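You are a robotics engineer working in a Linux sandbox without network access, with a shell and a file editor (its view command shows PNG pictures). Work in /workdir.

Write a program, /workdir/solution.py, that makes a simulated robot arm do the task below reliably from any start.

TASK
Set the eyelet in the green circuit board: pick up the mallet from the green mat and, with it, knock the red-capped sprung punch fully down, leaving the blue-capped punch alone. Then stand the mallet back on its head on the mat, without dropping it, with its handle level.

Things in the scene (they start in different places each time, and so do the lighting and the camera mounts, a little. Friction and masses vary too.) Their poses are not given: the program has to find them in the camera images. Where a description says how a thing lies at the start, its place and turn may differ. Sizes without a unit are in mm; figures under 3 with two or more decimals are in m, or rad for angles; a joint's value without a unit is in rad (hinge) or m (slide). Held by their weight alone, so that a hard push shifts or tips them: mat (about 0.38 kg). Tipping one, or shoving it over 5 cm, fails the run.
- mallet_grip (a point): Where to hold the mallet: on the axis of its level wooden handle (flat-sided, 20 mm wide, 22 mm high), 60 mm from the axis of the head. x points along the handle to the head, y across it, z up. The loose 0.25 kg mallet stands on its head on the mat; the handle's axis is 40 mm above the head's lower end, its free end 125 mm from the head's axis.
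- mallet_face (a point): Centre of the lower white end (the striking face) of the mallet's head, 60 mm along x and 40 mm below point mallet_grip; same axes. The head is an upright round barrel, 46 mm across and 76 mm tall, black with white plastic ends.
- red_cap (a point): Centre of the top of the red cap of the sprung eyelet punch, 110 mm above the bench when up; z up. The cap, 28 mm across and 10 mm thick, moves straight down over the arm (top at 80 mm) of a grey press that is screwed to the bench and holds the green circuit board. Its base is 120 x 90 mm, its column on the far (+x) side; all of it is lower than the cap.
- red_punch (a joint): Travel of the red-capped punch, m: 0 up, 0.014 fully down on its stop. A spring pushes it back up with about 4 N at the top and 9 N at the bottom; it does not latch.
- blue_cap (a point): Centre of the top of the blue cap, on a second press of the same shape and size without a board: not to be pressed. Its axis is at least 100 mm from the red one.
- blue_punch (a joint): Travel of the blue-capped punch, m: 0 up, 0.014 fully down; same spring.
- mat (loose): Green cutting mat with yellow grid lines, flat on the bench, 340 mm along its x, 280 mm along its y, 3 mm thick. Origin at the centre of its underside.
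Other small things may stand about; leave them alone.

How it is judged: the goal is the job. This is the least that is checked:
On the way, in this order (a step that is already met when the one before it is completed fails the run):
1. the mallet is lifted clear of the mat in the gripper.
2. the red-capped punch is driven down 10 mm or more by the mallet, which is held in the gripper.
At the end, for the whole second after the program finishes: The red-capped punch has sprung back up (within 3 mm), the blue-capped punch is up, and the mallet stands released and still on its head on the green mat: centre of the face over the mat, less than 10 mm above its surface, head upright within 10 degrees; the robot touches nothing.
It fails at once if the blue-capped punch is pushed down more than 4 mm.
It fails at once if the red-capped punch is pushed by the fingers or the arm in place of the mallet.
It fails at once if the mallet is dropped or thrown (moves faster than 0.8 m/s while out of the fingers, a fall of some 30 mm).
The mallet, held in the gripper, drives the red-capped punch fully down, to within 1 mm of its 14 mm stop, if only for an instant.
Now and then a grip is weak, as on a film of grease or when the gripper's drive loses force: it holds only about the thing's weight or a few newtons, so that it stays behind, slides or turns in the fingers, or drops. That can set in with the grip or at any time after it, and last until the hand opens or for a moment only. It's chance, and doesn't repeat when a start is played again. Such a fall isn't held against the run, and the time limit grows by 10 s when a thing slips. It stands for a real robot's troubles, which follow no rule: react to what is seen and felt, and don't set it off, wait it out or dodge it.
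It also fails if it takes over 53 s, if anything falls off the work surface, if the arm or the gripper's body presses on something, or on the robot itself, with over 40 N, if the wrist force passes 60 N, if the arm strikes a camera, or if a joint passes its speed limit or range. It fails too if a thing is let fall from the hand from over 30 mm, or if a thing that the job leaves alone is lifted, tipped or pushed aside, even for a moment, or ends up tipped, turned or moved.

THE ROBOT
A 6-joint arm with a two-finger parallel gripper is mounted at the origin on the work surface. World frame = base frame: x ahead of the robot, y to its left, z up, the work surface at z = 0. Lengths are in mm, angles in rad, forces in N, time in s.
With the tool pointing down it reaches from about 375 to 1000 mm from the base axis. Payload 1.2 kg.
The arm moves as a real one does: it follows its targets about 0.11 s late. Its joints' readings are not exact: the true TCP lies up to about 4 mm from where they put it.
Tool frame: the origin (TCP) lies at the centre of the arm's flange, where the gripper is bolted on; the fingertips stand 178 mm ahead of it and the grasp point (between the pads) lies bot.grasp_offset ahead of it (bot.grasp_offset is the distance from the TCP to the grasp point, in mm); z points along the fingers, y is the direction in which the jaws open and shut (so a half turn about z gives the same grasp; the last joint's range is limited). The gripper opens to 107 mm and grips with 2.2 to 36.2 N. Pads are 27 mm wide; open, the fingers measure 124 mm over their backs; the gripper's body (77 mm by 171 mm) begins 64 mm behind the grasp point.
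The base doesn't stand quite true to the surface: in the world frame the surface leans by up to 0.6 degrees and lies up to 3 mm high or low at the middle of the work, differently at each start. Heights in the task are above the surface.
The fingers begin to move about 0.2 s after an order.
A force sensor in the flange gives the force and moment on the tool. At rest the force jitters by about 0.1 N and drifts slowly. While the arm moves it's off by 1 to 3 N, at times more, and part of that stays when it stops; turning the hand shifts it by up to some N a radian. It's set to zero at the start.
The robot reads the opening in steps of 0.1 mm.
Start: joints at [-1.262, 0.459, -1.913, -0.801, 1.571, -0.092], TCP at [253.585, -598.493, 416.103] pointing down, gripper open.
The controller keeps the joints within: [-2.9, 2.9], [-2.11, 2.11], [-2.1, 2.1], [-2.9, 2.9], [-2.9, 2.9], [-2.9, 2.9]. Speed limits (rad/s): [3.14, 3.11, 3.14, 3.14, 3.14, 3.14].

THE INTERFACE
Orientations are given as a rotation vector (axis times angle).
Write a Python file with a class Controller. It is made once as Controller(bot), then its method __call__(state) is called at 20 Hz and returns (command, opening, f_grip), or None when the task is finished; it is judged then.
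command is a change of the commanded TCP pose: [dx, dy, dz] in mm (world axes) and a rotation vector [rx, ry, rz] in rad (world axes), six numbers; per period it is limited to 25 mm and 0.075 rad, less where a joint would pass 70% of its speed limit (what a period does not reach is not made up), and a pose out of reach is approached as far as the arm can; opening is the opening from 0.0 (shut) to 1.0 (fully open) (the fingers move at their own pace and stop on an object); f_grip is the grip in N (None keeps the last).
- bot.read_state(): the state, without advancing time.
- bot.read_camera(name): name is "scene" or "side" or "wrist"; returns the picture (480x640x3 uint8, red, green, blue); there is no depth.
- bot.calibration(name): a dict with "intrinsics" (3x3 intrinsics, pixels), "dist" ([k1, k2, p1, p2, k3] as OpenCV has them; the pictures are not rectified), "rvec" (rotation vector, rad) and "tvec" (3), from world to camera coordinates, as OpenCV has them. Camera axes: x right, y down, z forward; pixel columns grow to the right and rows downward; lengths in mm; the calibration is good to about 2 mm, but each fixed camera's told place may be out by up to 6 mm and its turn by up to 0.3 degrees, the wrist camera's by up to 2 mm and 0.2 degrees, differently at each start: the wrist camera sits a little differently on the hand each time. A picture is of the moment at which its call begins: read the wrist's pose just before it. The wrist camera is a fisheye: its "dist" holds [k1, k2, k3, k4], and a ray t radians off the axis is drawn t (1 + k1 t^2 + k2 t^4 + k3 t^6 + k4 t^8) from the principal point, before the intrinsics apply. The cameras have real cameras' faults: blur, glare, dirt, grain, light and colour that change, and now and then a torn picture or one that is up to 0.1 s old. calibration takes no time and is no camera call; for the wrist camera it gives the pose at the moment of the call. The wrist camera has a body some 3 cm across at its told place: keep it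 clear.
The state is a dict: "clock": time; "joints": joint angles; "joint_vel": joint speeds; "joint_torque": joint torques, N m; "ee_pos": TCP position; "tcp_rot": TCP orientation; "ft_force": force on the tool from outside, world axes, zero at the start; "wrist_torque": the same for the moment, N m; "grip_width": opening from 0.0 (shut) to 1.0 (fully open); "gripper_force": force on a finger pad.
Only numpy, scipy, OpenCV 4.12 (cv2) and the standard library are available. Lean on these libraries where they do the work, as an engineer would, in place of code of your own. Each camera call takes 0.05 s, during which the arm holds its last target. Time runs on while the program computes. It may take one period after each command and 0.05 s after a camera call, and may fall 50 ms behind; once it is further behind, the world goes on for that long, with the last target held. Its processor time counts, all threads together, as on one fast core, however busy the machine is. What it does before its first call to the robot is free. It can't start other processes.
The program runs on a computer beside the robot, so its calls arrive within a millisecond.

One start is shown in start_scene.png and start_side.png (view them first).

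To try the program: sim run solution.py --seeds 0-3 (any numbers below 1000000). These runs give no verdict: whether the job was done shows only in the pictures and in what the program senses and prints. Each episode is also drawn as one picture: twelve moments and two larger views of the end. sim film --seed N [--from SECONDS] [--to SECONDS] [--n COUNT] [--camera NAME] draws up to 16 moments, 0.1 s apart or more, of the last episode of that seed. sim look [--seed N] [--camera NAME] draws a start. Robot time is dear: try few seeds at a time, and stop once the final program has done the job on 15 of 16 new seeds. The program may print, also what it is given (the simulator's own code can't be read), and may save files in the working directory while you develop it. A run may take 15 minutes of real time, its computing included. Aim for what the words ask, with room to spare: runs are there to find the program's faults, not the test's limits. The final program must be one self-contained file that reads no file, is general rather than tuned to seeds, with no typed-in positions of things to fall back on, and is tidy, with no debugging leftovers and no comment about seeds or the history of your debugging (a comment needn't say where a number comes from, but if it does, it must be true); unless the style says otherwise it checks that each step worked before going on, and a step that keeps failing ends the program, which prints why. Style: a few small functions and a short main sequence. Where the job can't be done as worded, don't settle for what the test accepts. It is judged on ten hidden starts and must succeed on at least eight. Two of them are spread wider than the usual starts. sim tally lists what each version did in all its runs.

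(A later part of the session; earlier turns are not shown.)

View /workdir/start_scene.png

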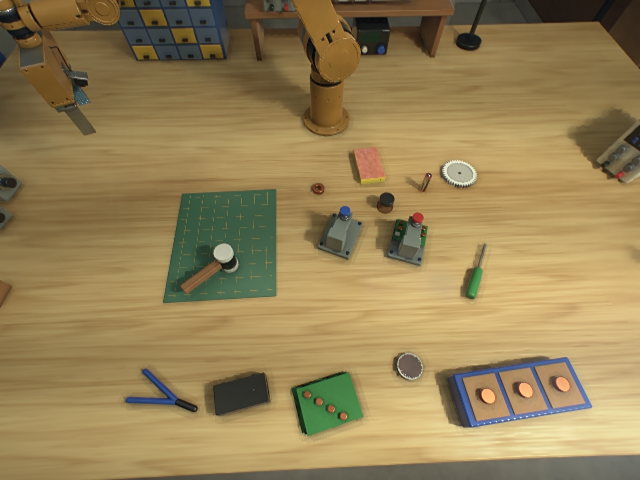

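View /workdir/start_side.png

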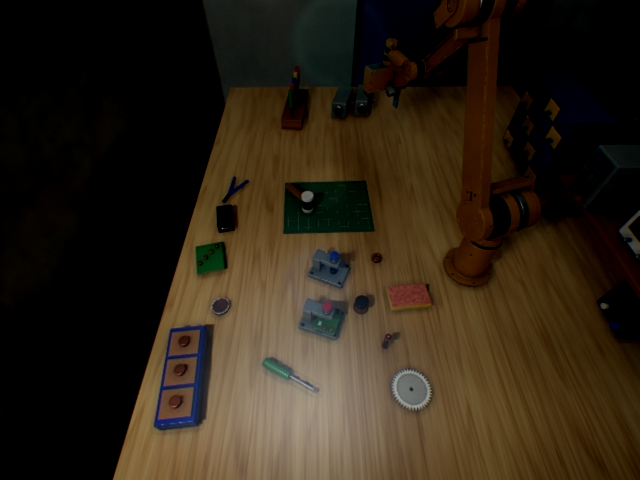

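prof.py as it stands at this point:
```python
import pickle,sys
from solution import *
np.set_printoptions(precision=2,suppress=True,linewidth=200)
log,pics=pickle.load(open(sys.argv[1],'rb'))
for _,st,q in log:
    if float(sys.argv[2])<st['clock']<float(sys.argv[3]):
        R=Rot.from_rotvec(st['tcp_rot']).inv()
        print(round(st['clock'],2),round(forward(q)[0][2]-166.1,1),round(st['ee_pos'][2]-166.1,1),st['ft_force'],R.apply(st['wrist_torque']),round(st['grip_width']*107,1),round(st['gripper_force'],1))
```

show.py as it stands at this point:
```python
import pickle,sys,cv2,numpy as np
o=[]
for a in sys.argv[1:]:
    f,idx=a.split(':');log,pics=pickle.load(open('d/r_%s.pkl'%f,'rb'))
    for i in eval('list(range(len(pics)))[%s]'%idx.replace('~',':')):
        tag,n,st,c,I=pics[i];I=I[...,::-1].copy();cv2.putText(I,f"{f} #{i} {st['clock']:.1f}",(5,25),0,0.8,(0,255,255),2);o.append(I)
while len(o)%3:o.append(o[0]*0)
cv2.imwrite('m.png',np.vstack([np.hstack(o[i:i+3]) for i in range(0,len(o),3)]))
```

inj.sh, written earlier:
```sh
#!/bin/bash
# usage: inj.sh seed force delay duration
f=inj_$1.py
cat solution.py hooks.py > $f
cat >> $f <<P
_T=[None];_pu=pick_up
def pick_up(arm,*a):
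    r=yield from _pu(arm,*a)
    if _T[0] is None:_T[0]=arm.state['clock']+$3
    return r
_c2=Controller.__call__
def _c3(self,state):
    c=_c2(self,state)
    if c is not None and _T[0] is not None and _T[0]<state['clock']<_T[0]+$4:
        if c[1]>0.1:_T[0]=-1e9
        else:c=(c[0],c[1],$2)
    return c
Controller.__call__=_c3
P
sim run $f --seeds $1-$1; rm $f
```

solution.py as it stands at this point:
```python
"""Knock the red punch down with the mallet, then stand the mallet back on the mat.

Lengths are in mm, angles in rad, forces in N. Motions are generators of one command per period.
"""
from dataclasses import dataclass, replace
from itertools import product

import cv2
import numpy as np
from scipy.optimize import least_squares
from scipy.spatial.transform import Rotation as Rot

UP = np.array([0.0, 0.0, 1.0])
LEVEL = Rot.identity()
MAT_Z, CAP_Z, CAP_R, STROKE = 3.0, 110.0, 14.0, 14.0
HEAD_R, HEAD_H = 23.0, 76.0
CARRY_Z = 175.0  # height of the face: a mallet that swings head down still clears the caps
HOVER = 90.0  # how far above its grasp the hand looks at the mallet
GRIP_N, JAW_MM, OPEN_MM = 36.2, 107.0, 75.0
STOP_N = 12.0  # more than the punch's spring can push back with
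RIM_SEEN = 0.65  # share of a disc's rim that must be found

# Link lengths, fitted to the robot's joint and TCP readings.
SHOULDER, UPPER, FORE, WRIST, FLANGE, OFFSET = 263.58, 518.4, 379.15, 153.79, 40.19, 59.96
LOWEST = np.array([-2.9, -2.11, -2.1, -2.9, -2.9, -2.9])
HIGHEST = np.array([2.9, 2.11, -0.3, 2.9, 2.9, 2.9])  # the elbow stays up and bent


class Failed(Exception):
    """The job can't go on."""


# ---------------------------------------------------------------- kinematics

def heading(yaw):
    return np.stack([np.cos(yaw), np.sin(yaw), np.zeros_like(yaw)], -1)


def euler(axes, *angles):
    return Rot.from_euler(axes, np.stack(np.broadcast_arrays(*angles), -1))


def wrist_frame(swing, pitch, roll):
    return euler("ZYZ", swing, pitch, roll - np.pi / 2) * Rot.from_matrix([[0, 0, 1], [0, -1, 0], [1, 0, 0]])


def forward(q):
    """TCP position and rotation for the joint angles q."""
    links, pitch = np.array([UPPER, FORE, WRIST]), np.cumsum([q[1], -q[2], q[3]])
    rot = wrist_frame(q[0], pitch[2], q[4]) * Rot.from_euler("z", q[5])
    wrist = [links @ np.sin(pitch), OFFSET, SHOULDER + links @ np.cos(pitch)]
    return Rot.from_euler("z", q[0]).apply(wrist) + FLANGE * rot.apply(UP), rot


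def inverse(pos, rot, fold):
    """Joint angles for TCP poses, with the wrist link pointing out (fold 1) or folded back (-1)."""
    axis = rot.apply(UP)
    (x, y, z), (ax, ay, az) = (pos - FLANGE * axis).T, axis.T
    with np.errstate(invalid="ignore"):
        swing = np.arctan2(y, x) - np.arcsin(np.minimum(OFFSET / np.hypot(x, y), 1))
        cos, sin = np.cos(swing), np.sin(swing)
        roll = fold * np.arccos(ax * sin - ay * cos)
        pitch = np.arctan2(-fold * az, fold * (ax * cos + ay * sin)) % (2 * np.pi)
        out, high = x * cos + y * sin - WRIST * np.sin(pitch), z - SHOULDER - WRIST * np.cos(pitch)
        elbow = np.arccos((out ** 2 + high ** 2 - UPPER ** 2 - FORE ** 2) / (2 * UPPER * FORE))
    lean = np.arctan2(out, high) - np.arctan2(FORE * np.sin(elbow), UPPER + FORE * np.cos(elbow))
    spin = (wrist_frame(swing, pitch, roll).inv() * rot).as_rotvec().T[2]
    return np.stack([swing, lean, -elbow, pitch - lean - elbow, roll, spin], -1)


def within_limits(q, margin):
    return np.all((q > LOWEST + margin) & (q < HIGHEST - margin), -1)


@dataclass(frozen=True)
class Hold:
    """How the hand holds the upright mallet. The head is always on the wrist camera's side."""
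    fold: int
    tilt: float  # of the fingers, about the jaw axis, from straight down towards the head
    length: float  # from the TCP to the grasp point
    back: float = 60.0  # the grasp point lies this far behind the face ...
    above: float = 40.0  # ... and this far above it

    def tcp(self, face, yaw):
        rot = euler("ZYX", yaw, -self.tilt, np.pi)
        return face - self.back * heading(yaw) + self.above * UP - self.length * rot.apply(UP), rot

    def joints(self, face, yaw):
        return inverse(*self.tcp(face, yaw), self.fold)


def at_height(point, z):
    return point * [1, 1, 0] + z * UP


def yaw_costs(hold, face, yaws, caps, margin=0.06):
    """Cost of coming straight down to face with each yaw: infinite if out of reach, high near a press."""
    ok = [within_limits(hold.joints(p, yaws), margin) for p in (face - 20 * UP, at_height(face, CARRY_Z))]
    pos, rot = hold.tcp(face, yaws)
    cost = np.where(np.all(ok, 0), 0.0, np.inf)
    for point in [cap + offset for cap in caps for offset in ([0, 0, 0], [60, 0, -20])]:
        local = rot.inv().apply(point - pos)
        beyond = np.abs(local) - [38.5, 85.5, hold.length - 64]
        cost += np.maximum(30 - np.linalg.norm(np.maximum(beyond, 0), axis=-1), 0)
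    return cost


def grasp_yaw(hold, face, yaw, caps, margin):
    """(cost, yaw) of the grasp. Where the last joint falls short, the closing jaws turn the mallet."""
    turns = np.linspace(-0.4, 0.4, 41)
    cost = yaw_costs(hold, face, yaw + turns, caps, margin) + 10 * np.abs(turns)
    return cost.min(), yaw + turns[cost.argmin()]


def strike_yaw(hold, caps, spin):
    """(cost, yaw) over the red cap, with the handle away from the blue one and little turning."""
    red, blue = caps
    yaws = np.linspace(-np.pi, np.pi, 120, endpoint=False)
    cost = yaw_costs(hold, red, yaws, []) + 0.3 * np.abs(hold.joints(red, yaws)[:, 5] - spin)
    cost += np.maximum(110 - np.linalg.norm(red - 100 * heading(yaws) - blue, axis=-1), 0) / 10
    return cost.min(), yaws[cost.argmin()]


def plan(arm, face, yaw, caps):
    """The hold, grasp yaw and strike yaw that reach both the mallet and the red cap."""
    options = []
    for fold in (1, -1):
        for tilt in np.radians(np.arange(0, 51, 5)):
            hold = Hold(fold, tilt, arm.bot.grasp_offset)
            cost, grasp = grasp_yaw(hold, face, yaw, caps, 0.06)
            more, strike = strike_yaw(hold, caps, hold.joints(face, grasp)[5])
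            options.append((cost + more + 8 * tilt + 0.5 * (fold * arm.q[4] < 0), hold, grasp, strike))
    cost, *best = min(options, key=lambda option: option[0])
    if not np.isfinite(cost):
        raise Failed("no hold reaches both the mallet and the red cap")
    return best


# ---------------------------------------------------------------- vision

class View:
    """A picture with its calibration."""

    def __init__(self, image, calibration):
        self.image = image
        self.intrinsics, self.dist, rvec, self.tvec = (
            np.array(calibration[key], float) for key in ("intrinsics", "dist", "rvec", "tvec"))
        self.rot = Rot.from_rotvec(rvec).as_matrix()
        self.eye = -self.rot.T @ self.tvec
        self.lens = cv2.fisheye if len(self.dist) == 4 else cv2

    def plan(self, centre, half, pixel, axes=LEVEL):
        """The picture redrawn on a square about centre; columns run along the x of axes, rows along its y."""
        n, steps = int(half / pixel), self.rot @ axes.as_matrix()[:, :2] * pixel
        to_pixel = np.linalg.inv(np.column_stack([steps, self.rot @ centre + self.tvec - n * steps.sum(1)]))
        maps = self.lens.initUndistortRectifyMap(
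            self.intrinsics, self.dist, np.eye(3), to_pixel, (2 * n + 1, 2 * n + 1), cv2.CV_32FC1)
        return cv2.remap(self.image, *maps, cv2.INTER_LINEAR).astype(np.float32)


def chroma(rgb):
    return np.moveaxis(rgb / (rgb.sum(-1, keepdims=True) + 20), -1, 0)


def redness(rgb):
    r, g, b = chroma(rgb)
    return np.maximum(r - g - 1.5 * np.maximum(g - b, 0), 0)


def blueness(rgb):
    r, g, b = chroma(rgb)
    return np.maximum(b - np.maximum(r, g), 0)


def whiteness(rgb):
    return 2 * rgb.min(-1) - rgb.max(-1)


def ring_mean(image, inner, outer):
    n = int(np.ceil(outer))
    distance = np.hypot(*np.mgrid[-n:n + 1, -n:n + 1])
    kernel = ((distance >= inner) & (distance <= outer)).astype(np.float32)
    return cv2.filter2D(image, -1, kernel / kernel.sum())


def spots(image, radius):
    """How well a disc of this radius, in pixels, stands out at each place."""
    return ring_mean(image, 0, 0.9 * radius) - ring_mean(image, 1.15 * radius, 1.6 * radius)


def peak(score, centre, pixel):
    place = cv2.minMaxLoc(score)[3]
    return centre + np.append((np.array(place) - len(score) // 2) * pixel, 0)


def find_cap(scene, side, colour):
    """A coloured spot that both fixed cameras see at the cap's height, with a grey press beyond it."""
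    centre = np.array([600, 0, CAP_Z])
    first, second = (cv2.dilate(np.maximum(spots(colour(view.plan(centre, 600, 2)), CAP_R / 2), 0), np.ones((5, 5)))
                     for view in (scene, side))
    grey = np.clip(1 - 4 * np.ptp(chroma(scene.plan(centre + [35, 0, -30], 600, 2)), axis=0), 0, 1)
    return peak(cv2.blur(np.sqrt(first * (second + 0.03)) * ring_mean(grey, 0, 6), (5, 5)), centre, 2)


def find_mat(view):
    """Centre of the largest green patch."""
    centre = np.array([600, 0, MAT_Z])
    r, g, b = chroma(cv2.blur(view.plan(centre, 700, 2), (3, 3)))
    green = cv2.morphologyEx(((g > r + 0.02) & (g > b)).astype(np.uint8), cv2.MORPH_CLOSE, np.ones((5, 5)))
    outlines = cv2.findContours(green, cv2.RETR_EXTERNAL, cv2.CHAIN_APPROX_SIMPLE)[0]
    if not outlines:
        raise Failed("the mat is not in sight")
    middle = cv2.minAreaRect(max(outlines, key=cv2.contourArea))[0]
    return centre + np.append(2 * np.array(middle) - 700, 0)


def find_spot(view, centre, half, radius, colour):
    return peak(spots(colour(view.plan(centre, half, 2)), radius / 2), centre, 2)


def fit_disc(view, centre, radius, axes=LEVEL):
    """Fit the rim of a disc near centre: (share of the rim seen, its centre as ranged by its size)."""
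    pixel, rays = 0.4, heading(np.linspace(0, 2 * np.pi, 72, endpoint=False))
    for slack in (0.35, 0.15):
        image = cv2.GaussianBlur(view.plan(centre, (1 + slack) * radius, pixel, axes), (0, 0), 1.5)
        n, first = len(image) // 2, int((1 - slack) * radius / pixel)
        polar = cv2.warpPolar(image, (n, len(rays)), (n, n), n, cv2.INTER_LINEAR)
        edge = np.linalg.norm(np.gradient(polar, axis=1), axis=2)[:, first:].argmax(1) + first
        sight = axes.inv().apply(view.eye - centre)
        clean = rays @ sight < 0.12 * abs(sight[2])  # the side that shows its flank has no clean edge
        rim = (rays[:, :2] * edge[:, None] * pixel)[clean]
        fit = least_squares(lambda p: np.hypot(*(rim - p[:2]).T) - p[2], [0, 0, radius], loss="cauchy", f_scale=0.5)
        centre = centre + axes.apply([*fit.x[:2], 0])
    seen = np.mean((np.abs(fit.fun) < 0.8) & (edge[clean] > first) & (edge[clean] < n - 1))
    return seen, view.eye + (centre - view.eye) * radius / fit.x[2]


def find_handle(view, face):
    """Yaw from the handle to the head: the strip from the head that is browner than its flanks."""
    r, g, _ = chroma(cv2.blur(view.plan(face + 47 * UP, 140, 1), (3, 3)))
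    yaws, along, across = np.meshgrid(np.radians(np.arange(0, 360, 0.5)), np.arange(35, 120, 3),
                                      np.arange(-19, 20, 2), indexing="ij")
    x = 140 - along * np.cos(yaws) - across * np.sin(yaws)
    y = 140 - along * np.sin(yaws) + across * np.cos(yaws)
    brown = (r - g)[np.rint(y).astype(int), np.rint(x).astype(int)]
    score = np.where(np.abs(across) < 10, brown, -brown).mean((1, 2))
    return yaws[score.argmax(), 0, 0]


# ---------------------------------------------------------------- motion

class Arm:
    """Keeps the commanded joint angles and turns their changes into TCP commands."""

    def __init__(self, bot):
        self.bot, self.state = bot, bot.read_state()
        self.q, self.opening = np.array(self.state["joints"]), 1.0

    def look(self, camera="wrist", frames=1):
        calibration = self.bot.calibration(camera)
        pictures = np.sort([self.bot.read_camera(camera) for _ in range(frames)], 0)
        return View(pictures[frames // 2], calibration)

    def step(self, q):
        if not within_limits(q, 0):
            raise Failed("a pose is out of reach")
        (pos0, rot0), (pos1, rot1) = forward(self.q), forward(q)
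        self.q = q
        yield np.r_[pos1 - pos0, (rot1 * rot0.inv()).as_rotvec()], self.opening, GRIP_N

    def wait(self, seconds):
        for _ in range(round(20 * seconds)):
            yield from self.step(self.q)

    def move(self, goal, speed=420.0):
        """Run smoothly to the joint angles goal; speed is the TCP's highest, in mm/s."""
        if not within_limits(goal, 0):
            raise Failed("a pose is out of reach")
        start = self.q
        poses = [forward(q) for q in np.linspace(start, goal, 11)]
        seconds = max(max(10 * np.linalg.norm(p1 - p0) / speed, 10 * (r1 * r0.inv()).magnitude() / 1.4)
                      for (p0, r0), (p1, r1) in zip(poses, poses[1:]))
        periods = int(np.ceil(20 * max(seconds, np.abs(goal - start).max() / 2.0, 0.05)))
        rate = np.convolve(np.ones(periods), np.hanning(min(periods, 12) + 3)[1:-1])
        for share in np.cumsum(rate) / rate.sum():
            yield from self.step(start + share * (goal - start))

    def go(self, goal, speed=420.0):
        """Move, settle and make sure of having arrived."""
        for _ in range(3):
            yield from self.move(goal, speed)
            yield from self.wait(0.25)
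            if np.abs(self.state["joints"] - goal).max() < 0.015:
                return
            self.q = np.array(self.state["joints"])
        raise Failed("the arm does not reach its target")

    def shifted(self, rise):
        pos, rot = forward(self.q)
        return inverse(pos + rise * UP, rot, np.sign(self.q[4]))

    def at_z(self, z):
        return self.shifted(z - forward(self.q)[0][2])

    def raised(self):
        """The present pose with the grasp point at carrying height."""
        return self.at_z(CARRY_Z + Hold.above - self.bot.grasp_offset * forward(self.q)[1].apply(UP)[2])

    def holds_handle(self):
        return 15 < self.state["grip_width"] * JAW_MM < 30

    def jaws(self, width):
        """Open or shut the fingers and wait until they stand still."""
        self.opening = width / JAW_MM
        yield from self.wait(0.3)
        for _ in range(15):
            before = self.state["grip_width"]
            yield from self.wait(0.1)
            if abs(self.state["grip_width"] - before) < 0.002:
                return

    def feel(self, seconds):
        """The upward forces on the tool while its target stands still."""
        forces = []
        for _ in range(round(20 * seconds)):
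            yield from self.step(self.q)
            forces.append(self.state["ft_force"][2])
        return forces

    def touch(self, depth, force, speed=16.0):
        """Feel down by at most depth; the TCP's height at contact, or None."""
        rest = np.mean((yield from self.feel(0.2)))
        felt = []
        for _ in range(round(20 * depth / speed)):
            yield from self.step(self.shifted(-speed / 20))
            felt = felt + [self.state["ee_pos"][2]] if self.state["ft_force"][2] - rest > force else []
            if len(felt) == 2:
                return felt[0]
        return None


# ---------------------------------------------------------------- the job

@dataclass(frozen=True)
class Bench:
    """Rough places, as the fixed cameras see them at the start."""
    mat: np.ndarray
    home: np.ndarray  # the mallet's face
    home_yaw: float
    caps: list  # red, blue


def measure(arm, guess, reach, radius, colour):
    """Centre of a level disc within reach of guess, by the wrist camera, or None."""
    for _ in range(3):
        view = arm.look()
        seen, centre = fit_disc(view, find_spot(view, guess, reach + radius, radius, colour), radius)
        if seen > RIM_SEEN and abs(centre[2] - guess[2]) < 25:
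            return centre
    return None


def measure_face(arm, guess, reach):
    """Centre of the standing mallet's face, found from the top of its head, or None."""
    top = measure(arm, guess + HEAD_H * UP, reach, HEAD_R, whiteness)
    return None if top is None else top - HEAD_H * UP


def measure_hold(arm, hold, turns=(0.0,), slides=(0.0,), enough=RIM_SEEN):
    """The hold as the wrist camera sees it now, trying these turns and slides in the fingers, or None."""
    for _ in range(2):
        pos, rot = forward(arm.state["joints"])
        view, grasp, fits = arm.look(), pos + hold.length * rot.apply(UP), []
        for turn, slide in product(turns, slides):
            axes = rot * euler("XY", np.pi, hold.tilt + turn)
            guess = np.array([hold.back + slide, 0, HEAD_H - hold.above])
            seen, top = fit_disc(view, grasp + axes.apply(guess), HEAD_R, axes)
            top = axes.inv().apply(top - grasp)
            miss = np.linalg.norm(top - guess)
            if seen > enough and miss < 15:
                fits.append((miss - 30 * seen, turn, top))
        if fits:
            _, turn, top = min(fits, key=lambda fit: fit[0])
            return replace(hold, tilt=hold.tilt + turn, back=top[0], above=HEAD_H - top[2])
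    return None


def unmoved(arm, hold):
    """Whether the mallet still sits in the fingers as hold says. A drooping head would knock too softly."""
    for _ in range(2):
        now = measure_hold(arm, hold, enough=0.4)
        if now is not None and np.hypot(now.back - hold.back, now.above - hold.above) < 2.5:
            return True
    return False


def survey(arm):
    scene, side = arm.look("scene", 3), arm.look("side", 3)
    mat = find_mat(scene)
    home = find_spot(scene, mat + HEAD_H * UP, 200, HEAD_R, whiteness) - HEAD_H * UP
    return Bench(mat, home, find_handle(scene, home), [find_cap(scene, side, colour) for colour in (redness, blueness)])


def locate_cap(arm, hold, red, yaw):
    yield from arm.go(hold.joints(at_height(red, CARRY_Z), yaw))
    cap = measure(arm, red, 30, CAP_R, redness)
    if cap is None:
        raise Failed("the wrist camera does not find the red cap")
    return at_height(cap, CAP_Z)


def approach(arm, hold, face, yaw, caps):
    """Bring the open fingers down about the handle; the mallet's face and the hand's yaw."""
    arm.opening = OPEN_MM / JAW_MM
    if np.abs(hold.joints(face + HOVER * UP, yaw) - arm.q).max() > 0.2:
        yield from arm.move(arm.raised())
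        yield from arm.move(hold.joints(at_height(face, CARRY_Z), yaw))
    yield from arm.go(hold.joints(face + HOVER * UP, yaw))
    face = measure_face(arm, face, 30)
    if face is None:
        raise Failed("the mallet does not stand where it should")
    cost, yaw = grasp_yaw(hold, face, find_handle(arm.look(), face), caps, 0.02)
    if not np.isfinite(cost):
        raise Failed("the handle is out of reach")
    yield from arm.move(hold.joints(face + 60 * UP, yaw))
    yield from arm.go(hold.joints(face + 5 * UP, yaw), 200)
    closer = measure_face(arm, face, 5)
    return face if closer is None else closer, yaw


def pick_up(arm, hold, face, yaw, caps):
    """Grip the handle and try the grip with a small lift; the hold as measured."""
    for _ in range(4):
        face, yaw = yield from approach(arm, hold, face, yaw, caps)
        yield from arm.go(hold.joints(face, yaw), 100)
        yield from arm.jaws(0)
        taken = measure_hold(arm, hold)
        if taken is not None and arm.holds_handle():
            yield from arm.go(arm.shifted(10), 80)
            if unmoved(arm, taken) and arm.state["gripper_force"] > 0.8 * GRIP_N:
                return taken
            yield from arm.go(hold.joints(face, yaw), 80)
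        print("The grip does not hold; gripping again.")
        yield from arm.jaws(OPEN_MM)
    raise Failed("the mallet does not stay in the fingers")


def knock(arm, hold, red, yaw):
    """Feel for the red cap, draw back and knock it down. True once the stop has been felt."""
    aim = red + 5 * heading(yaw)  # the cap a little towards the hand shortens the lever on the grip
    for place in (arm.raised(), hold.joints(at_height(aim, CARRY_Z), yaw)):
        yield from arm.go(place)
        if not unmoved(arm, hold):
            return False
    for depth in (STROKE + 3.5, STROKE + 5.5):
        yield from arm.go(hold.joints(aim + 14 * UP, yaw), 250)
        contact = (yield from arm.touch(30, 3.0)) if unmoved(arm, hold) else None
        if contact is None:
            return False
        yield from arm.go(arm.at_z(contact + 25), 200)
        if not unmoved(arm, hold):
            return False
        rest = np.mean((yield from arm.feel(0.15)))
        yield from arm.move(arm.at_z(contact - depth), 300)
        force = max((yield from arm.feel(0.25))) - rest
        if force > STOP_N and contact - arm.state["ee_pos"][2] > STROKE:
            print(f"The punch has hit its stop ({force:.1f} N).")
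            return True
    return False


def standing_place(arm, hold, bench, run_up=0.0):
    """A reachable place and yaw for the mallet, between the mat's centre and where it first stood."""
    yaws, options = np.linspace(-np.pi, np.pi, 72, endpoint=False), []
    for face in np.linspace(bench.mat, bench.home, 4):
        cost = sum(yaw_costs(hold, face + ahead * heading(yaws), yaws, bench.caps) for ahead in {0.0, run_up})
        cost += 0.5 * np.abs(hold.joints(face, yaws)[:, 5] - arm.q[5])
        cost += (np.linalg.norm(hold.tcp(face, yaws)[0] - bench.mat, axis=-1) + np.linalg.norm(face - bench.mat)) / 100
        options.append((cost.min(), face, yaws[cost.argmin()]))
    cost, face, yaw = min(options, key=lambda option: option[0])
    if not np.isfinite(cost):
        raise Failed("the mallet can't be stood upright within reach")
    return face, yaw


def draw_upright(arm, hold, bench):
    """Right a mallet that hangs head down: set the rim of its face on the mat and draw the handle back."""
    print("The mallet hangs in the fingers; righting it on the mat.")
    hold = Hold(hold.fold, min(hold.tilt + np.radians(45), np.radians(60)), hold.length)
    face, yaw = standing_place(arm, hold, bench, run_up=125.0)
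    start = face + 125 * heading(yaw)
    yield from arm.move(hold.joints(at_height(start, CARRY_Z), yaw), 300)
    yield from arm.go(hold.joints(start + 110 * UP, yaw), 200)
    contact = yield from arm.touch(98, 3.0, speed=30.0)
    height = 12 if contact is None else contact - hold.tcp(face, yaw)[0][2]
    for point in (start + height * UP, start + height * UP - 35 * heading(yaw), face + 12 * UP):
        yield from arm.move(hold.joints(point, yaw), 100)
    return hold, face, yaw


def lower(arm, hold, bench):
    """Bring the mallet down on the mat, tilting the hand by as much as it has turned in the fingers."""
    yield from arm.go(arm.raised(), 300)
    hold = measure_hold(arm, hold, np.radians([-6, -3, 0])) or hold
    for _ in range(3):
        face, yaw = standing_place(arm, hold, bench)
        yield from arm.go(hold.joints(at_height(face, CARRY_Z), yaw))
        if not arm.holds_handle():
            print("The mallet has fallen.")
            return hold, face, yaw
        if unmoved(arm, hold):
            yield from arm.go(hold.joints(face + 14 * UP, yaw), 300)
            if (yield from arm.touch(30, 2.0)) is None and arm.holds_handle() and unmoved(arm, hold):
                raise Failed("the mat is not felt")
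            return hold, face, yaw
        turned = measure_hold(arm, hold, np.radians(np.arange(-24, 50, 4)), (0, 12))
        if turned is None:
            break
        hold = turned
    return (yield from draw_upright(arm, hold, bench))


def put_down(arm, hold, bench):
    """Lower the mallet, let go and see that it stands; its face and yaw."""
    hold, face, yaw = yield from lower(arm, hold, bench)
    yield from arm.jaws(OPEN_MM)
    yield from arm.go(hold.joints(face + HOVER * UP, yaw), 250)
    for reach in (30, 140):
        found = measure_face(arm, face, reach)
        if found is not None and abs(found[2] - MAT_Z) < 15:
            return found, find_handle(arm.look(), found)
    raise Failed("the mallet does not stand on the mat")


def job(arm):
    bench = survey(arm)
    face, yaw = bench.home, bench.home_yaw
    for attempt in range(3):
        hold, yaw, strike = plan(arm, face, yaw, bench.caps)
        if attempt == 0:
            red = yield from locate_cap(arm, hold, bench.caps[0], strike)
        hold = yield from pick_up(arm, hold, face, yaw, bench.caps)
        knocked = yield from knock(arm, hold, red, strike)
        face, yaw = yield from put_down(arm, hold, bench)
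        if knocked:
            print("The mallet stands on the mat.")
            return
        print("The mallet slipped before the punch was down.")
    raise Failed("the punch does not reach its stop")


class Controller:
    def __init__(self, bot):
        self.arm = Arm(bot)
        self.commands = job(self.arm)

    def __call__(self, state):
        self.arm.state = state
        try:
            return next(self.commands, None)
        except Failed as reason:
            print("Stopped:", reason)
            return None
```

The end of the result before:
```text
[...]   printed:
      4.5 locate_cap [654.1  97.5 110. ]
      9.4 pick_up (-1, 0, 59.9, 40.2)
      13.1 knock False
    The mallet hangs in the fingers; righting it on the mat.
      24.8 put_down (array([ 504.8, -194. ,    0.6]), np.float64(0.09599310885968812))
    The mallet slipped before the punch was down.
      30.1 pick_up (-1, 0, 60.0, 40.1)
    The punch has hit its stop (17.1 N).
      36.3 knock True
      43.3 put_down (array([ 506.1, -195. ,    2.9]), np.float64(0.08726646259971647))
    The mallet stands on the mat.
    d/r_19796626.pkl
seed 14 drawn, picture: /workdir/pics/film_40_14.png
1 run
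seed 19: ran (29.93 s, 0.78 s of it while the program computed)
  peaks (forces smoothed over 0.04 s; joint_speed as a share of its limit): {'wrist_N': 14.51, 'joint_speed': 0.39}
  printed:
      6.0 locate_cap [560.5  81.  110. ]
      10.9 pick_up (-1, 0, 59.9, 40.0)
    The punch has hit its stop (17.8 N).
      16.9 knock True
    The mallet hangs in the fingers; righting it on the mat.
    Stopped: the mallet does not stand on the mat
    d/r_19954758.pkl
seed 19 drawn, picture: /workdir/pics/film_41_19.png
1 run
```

```bash
cd /workdir; python3 prof.py d/r_19581248.pkl 17.5 23.5 | awk 'NR%2'; echo; python3 prof.py d/r_19954758.pkl 22 28.5 | awk 'NR%3==0'; sim film --seed 19 --from 21 --to 29 --n 16 --camera scene;  sim film --seed 13 --from 16 --to 24 --n 16 --camera side; python3 show.py 19954758:-9~
```

View /workdir/pics/part_3_19.png

View /workdir/m.png

```text
17.52 143.8 157.7 [-1.01 -1.47 -2.63] [ 0.01 -0.82 -0.02] 19.9 36.2
17.62 126.5 143.3 [-0.18 -1.84 -3.15] [ 0.04 -0.85 -0.03] 19.9 36.2
17.73 112.5 125.8 [ 0.7  -1.84 -5.17] [ 0.   -0.88 -0.03] 19.9 36.2
17.82 105.6 111.6 [-2.44 -1.6  -4.84] [ 0.02 -0.97 -0.02] 19.9 36.2
17.93 104.4 104.7 [-0.66 -1.92 -4.47] [ 0.03 -0.97 -0.05] 19.9 36.2
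18.02 104.4 103.7 [-0.9  -1.4  -4.03] [-0.   -0.91 -0.04] 19.9 36.2
18.12 104.4 103.8 [-0.43 -1.45 -3.63] [ 0.01 -0.9  -0.02] 19.9 36.2
18.23 104.4 104.0 [-0.93 -1.55 -4.03] [-0.01 -0.89 -0.02] 19.9 36.2
18.32 104.4 104.1 [-0.78 -1.52 -4.08] [ 0.01 -0.89 -0.02] 19.9 36.2
18.43 102.9 104.1 [-0.68 -1.29 -4.15] [ 0.02 -0.89 -0.04] 19.9 36.2
18.52 99.9 103.3 [-0.3  -1.64 -4.31] [ 0.02 -0.84 -0.01] 19.9 36.2
18.62 96.9 100.4 [ 0.11 -1.27 -4.48] [ 0.02 -0.86 -0.02] 19.9 36.2
18.73 93.9 96.9 [ 0.27 -1.84 -4.52] [ 0.01 -0.89 -0.03] 19.9 36.2
18.82 90.9 93.5 [-0.38 -1.3  -3.74] [ 0.01 -0.9  -0.01] 19.9 36.2
18.93 87.9 90.4 [ 0.03 -1.09 -4.87] [ 0.03 -0.88 -0.02] 19.9 36.2
19.02 84.9 87.4 [ 0.16 -2.35 -4.21] [ 0.03 -0.87 -0.04] 19.9 36.2
19.12 81.9 84.4 [-0.22 -1.57 -4.42] [ 0.02 -0.86 -0.02] 19.9 36.2
19.23 78.9 81.4 [ 0.14 -1.63 -3.63] [ 0.02 -0.88 -0.02] 19.9 36.2
19.32 75.9 78.4 [-0.51 -1.3  -3.78] [ 0.02 -0.86 -0.02] 19.9 36.2
19.43 72.9 75.4 [-0.64 -1.02 -4.2 ] [ 0.02 -0.91 -0.02] 19.9 36.2
19.52 69.9 72.4 [-0.07 -1.57 -3.81] [ 0.01 -0.87 -0.03] 19.9 36.2
19.62 66.9 69.4 [-0.04 -1.   -4.47] [ 0.01 -0.88 -0.01] 19.9 36.2
19.73 63.9 66.4 [-0.18 -1.62 -4.02] [-0.   -0.89 -0.04] 19.9 36.2
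19.82 60.9 63.4 [-1.16 -1.42 -3.35] [ 0.02 -0.92 -0.04] 19.9 36.2
19.93 57.9 62.1 [-4.4  -1.59 15.31] [-0.03  0.63 -0.05] 19.9 36.2
20.02 62.4 61.7 [-4.47 -0.28 15.15] [0.13 0.69 0.01] 19.9 36.2
20.12 62.4 62.2 [-1.66 -0.95  3.1 ] [ 0.12 -0.23 -0.  ] 19.9 36.2
20.23 62.4 62.3 [-0.02 -1.38  3.38] [ 0.11  0.25 -0.01] 19.9 36.2
20.32 62.3 62.1 [ 2.01 -1.56  4.34] [ 0.01  0.72 -0.02] 19.9 36.2
20.43 62.3 62.1 [ 2.02 -2.85  3.49] [-0.    0.68 -0.05] 19.9 36.2
20.52 62.3 62.2 [ 2.31 -1.43  3.6 ] [-0.    0.57 -0.06] 19.9 36.2
20.62 62.4 62.3 [ 0.83 -2.23  2.75] [-0.02  0.49 -0.06] 19.9 36.2
20.73 62.4 62.5 [ 1.67 -2.5   3.16] [ 0.01  0.44 -0.06] 19.9 36.2
20.82 62.4 62.5 [ 1.42 -1.65  3.24] [-0.01  0.58 -0.04] 19.9 36.2
20.93 62.3 62.4 [ 1.91 -1.7   4.78] [-0.04  0.74 -0.07] 19.9 36.2
21.02 61.4 62.2 [ 1.55 -2.01  6.64] [-0.05  1.02 -0.04] 19.9 36.2
21.12 59.3 61.8 [ 2.4  -1.27 12.51] [ 0.07  1.84 -0.02] 19.9 36.2
21.23 55.5 60.8 [ 4.23  0.2  22.93] [0.43 3.7  0.1 ] 19.8 36.2
21.32 50.4 59.1 [ 4.84  2.36 37.49] [0.83 5.57 0.16] 19.9 36.2
21.43 44.9 56.5 [-1.84  1.86 52.47] [0.94 6.88 0.25] 19.9 36.2
21.52 39.4 52.4 [-6.15  2.41 57.44] [1.07 6.87 0.24] 19.9 36.2
21.62 34.1 47.1 [-11.04   2.77  53.09] [0.97 5.88 0.17] 19.8 36.2
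21.73 29.0 40.3 [-5.29  1.18 22.9 ] [0.63 2.56 0.  ] 19.8 36.2
21.82 24.1 31.7 [-3.18 -1.15 11.67] [-0.04  1.34 -0.05] 19.7 36.2
21.93 19.4 24.9 [ 1.2  -1.06  2.7 ] [-0.05  0.71 -0.02] 19.7 36.2
22.02 14.9 19.6 [ 1.48 -1.94  1.85] [-0.09  0.63 -0.05] 19.7 36.2
22.12 11.1 14.9 [ 2.13 -2.28  1.53] [-0.08  0.56 -0.03] 19.6 36.2
22.23 8.5 11.0 [ 2.4  -2.13  1.59] [-0.04  0.55 -0.01] 19.6 36.2
22.32 7.0 8.3 [ 1.17 -1.52  1.76] [-0.03  0.49 -0.02] 19.6 36.2
22.43 6.4 6.8 [ 0.96 -1.34  1.74] [-0.05  0.49 -0.02] 19.6 36.2
22.52 6.4 6.2 [ 0.72 -2.03  2.11] [-0.07  0.48 -0.02] 19.6 36.2
22.62 6.4 6.1 [ 0.49 -1.83  1.8 ] [-0.08  0.5  -0.03] 19.6 36.2
22.73 6.4 6.0 [ 0.99 -1.98  1.57] [-0.12  0.52 -0.04] 19.6 36.2
22.82 6.4 5.7 [ 0.31 -0.66 -1.41] [ 0.03 -0.44 -0.03] 32.6 0.0
22.93 6.4 5.6 [ 0.67 -0.8  -1.2 ] [ 0.01 -0.42 -0.01] 52.8 0.0
23.02 6.4 5.6 [ 0.28 -0.91 -1.05] [ 0.01 -0.43  0.  ] 70.7 0.0
23.12 6.4 5.6 [ 0.23 -0.94 -1.31] [-0.   -0.42 -0.02] 74.5 0.0
23.23 6.4 5.6 [-0.13 -0.89 -1.57] [ 0.   -0.41 -0.02] 74.9 0.0
23.32 6.4 5.7 [ 0.33 -1.04 -1.53] [-0.   -0.4  -0.02] 75.0 0.0
23.43 7.9 5.7 [ 0.18 -1.18 -1.56] [ 0.01 -0.43 -0.01] 75.0 0.0

22.13 119.8 129.8 [ 0.66 -0.07 -4.74] [-0.01 -0.75 -0.  ] 20.0 2.5
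22.28 116.0 116.5 [ 0.58  0.43 -3.7 ] [ 0.   -0.76 -0.  ] 20.0 2.5
22.43 116.0 115.6 [ 0.27  0.1  -2.76] [-0.01 -0.72 -0.01] 20.0 2.5
22.58 116.0 116.0 [ 0.18 -0.23 -2.85] [-0.   -0.7  -0.01] 20.0 2.5
22.73 116.0 116.2 [ 0.29 -0.35 -3.46] [-0.01 -0.71 -0.01] 20.0 2.5
22.88 111.5 115.4 [ 0.05  0.55 -2.89] [ 0.01 -0.68 -0.01] 20.0 2.5
23.03 107.0 110.9 [ 0.21 -0.2  -3.06] [ 0.   -0.71  0.01] 20.0 2.5
23.18 102.5 105.6 [ 0.82  0.3  -2.98] [ 0.02 -0.7   0.01] 20.0 2.5
23.33 98.0 101.0 [ 0.82  0.71 -2.81] [-0.   -0.71  0.01] 20.0 2.5
23.48 93.5 96.5 [ 1.22  0.13 -2.92] [-0.   -0.71 -0.01] 20.0 2.5
23.63 89.0 92.6 [ 0.8  -1.78  3.9 ] [0.08 0.37 0.02] 20.0 2.5
23.78 90.1 89.7 [ 0.45 -2.05  4.13] [-0.05  0.38 -0.01] 20.0 2.5
23.93 92.6 90.3 [ 0.97  0.05 -3.51] [-0.   -0.68  0.02] 20.0 2.5
24.08 92.6 91.3 [ 0.53  0.17 -3.98] [-0.   -0.65 -0.01] 20.0 2.5
24.23 92.6 92.0 [ 0.17  0.19 -3.65] [-0.01 -0.65 -0.  ] 20.0 2.5
24.38 92.6 92.4 [ 0.87  0.29 -3.63] [-0.01 -0.69  0.02] 20.0 2.5
24.53 92.6 92.6 [ 0.9   0.9  -3.78] [-0.01 -0.73 -0.  ] 20.0 2.5
24.68 92.6 92.7 [ 1.56  0.48 -4.01] [-0.01 -0.69 -0.  ] 20.0 2.5
24.83 92.2 92.8 [ 1.2  -0.2  -3.89] [-0.01 -0.69  0.02] 20.0 2.5
24.98 89.4 92.6 [ 0.41  0.05 -2.52] [-0.   -0.68 -0.  ] 20.0 2.5
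25.13 82.8 89.1 [ 0.7  -2.19  4.23] [0.04 0.49 0.02] 20.0 2.5
25.28 73.8 81.7 [-0.28 -0.76  3.17] [-0.14  0.43 -0.05] 20.1 2.5
25.43 64.5 71.2 [-0.32 -1.2   3.02] [-0.09  0.39 -0.03] 20.1 2.5
25.58 55.1 61.3 [ 0.89 -2.11  3.86] [-0.03  0.39 -0.02] 19.9 2.5
25.73 45.8 51.4 [ 1.08  0.57 -0.53] [-0.02 -0.41  0.  ] 6.1 0.0
25.88 36.5 41.7 [ 0.43  0.27 -0.84] [-0.   -0.41 -0.01] 0.5 0.0
26.03 27.6 33.0 [ 1.04  0.95 -0.79] [ 0.02 -0.41  0.01] 0.5 0.0
26.18 21.1 24.9 [ 0.75 -0.1  -1.14] [-0.01 -0.42  0.01] 0.5 0.0
26.33 18.4 19.8 [ 0.62  0.04 -1.18] [-0.01 -0.42 -0.01] 0.5 0.0
26.48 18.0 18.3 [ 0.61 -0.27 -0.71] [-0.01 -0.42  0.02] 0.5 0.0
26.63 18.0 18.3 [ 0.59 -0.12 -0.65] [-0.   -0.41  0.01] 0.4 0.0
26.78 18.0 18.3 [ 0.66 -0.06 -0.74] [ 0.01 -0.42  0.01] 13.5 0.0
26.93 18.0 18.3 [ 0.54 -0.17 -0.53] [ 0.02 -0.4   0.  ] 44.0 0.0
27.08 18.0 18.2 [ 0.71 -0.31 -0.19] [-0.   -0.42  0.01] 71.5 0.0
27.23 18.0 18.1 [ 0.54 -0.27 -0.49] [-0.03 -0.4   0.01] 74.8 0.0
27.38 18.0 18.1 [ 0.45 -0.07 -0.77] [-0.   -0.39 -0.  ] 75.0 0.0
27.53 22.8 18.2 [ 0.65 -0.31 -1.11] [-0.01 -0.42  0.  ] 75.0 0.0
27.68 46.1 27.7 [ 1.19  0.61 -1.74] [-0.01 -0.44 -0.  ] 75.0 0.0
27.83 77.7 57.2 [-0.07 -0.6  -0.86] [-0.02 -0.41  0.02] 75.0 0.0
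27.98 94.4 87.2 [ 1.71  0.16 -0.71] [-0.02 -0.36  0.01] 75.0 0.0
28.13 96.0 96.9 [ 1.16 -0.52 -0.76] [-0.01 -0.38  0.01] 75.0 0.0
28.28 96.0 96.3 [ 0.72  0.04 -1.22] [-0.02 -0.39 -0.  ] 75.0 0.0
picture: /workdir/pics/part_3_19.png
picture: /workdir/pics/part_4_13.png
```

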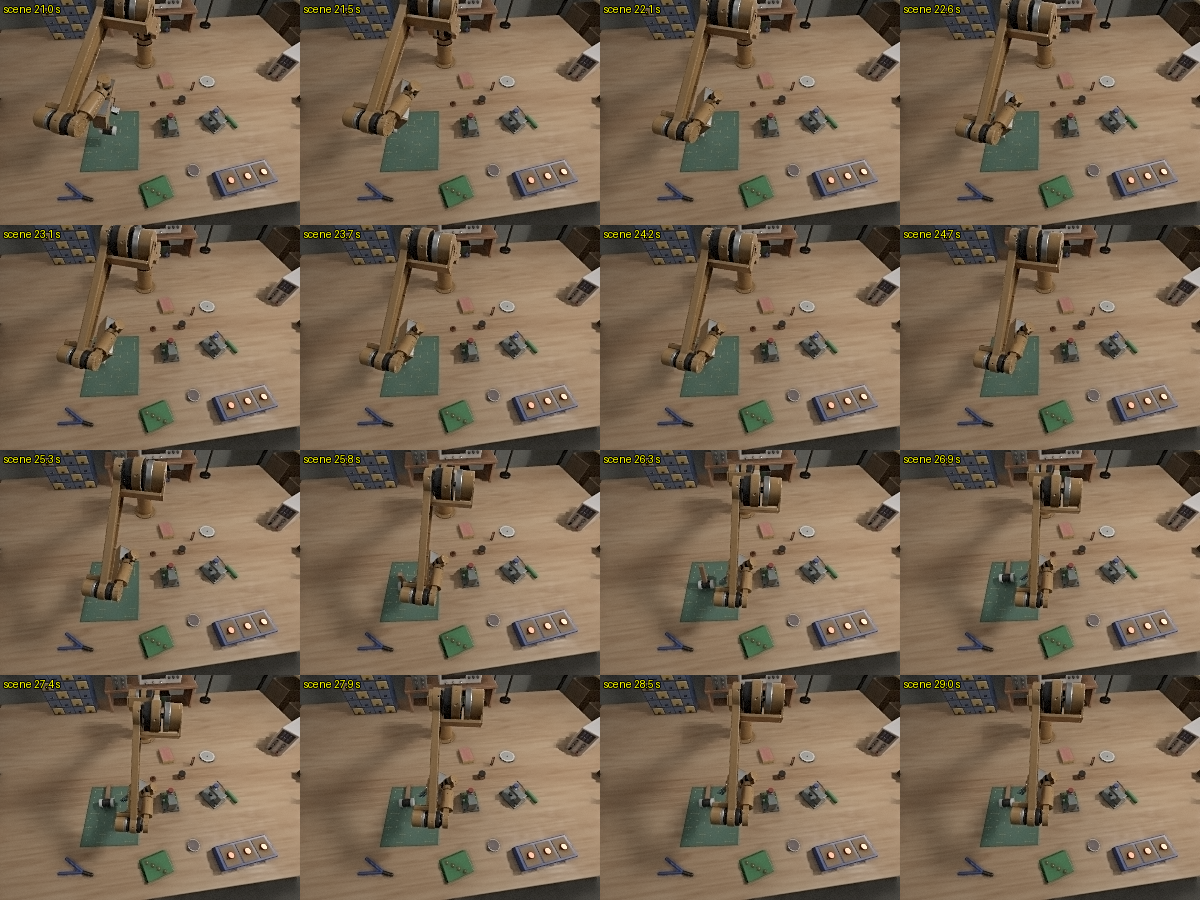

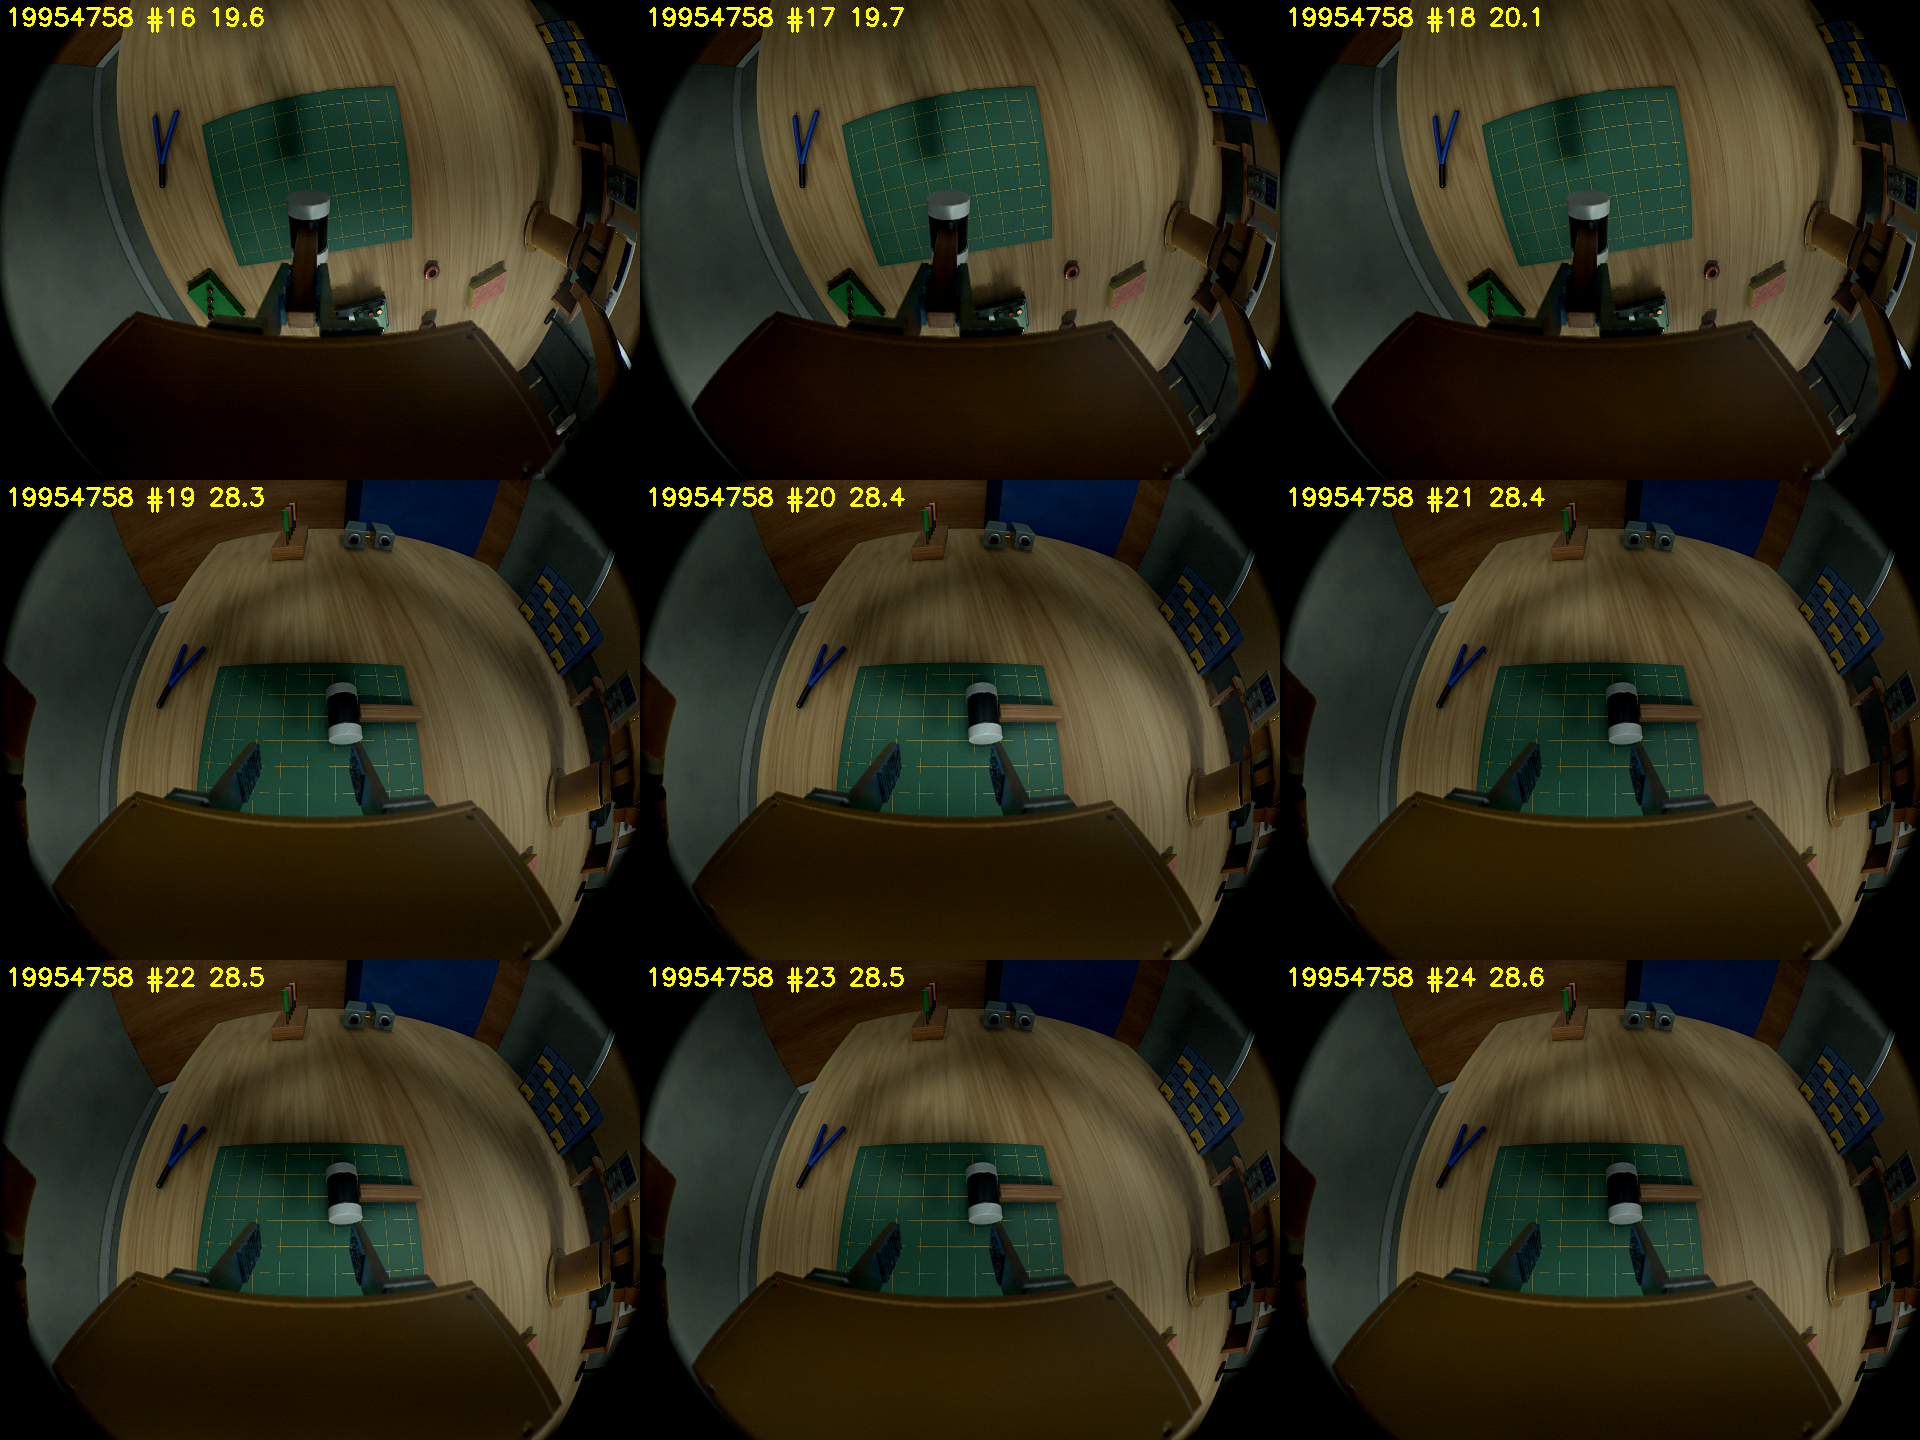

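```bash
cd /workdir; python3 - <<'E'
s=open('solution.py').read()
a=s.index('    contact = yield from arm.touch(98');b=s.index('    return hold, face, yaw\n\n\ndef lower')
s=s[:a]+'''    rest = arm.state["ft_force"][2]
    yield from arm.touch(98, 3.0, speed=30.0)
    height = forward(arm.q)[0][2] - hold.tcp(face, yaw)[0][2]
    for point in (start + height * UP - 35 * heading(yaw), face + 12 * UP):
        for command in arm.move(hold.joints(point, yaw), 80):
            if arm.state["ft_force"][2] - rest > 10:  # a firm grip would jam the handle under the gripper's body
                arm.grip = SOFT_N
            yield command
'''+s[b:]
s=s.replace('GRIP_N, JAW_MM, OPEN_MM = 36.2, 107.0, 75.0','GRIP_N, SOFT_N, JAW_MM, OPEN_MM = 36.2, 6.0, 107.0, 75.0')
s=s.replace('self.q, self.opening = np.array(self.state["joints"]), 1.0','self.q, self.opening, self.grip = np.array(self.state["joints"]), 1.0, GRIP_N')
s=s.replace('self.opening, GRIP_N\n','self.opening, self.grip\n')
s=s.replace('''        yield from arm.jaws(0)''','''        arm.grip = GRIP_N
        yield from arm.jaws(0)''')
open('solution.py','w').write(s)
E
./inj.sh 13 4 2 0.3;  ./inj.sh 20 5 7.6 0.15; ./inj.sh 15 4 7 99
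```

```text
seed 13: ran (54.49 s, 0.94 s of it while the program computed)
  peaks (forces smoothed over 0.04 s; joint_speed as a share of its limit): {'wrist_N': 17.19, 'joint_speed': 0.54}
  printed:
      5.0 locate_cap [712.2  44.3 110. ]
      10.0 pick_up (-1, 0, 60.3, 39.7)
      12.8 knock False
    The mallet hangs in the fingers; righting it on the mat.
      24.5 put_down (array([ 569. , -235.4,    1.3]), np.float64(6.19591884457987))
    The mallet slipped before the punch was down.
    The grip does not hold; gripping again.
    The grip does not hold; gripping again.
      40.0 pick_up (-1, 0, 60.3, 39.4)
    The punch has hit its stop (18.5 N).
      46.1 knock True
      53.1 put_down (array([ 555.8, -233.8,    2.3]), np.float64(6.1086523819801535))
    The mallet stands on the mat.
    d/r_20253261.pkl
seed 13 drawn, picture: /workdir/pics/film_42_13.png
1 run
seed 20: ran (26.43 s, 0.38 s of it while the program computed)
  peaks (forces smoothed over 0.04 s; joint_speed as a share of its limit): {'wrist_N': 14.18, 'joint_speed': 0.34}
  printed:
      3.7 locate_cap [665.1 262.5 110. ]
      9.2 pick_up (1, 0, 59.8, 40.5)
    The punch has hit its stop (16.8 N).
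      15.8 knock True
      25.0 put_down (array([ 516.7, -181.6,    2.3]), np.float64(1.9198621771937625))
    The mallet stands on the mat.
    d/r_20384260.pkl
seed 20 drawn, picture: /workdir/pics/film_43_20.png
1 run
seed 15: ran (38.32 s, 0.52 s of it while the program computed)
  peaks (forces smoothed over 0.04 s; joint_speed as a share of its limit): {'wrist_N': 15.88, 'joint_speed': 0.41}
  printed:
      6.4 locate_cap [519.9   8.2 110. ]
      11.5 pick_up (-1, 0, 59.7, 40.3)
      12.6 knock False
      19.9 put_down (array([ 484.2, -283.5,   -1.4]), np.float64(5.061454830783556))
    The mallet slipped before the punch was down.
      23.5 pick_up (-1, 0, 59.9, 39.9)
    The punch has hit its stop (18.8 N).
      29.7 knock True
      36.9 put_down (array([ 481.5, -276.2,   -1.6]), np.float64(5.061454830783556))
    The mallet stands on the mat.
    d/r_20559577.pkl
seed 15 drawn, picture: /workdir/pics/film_44_15.png
1 run
```

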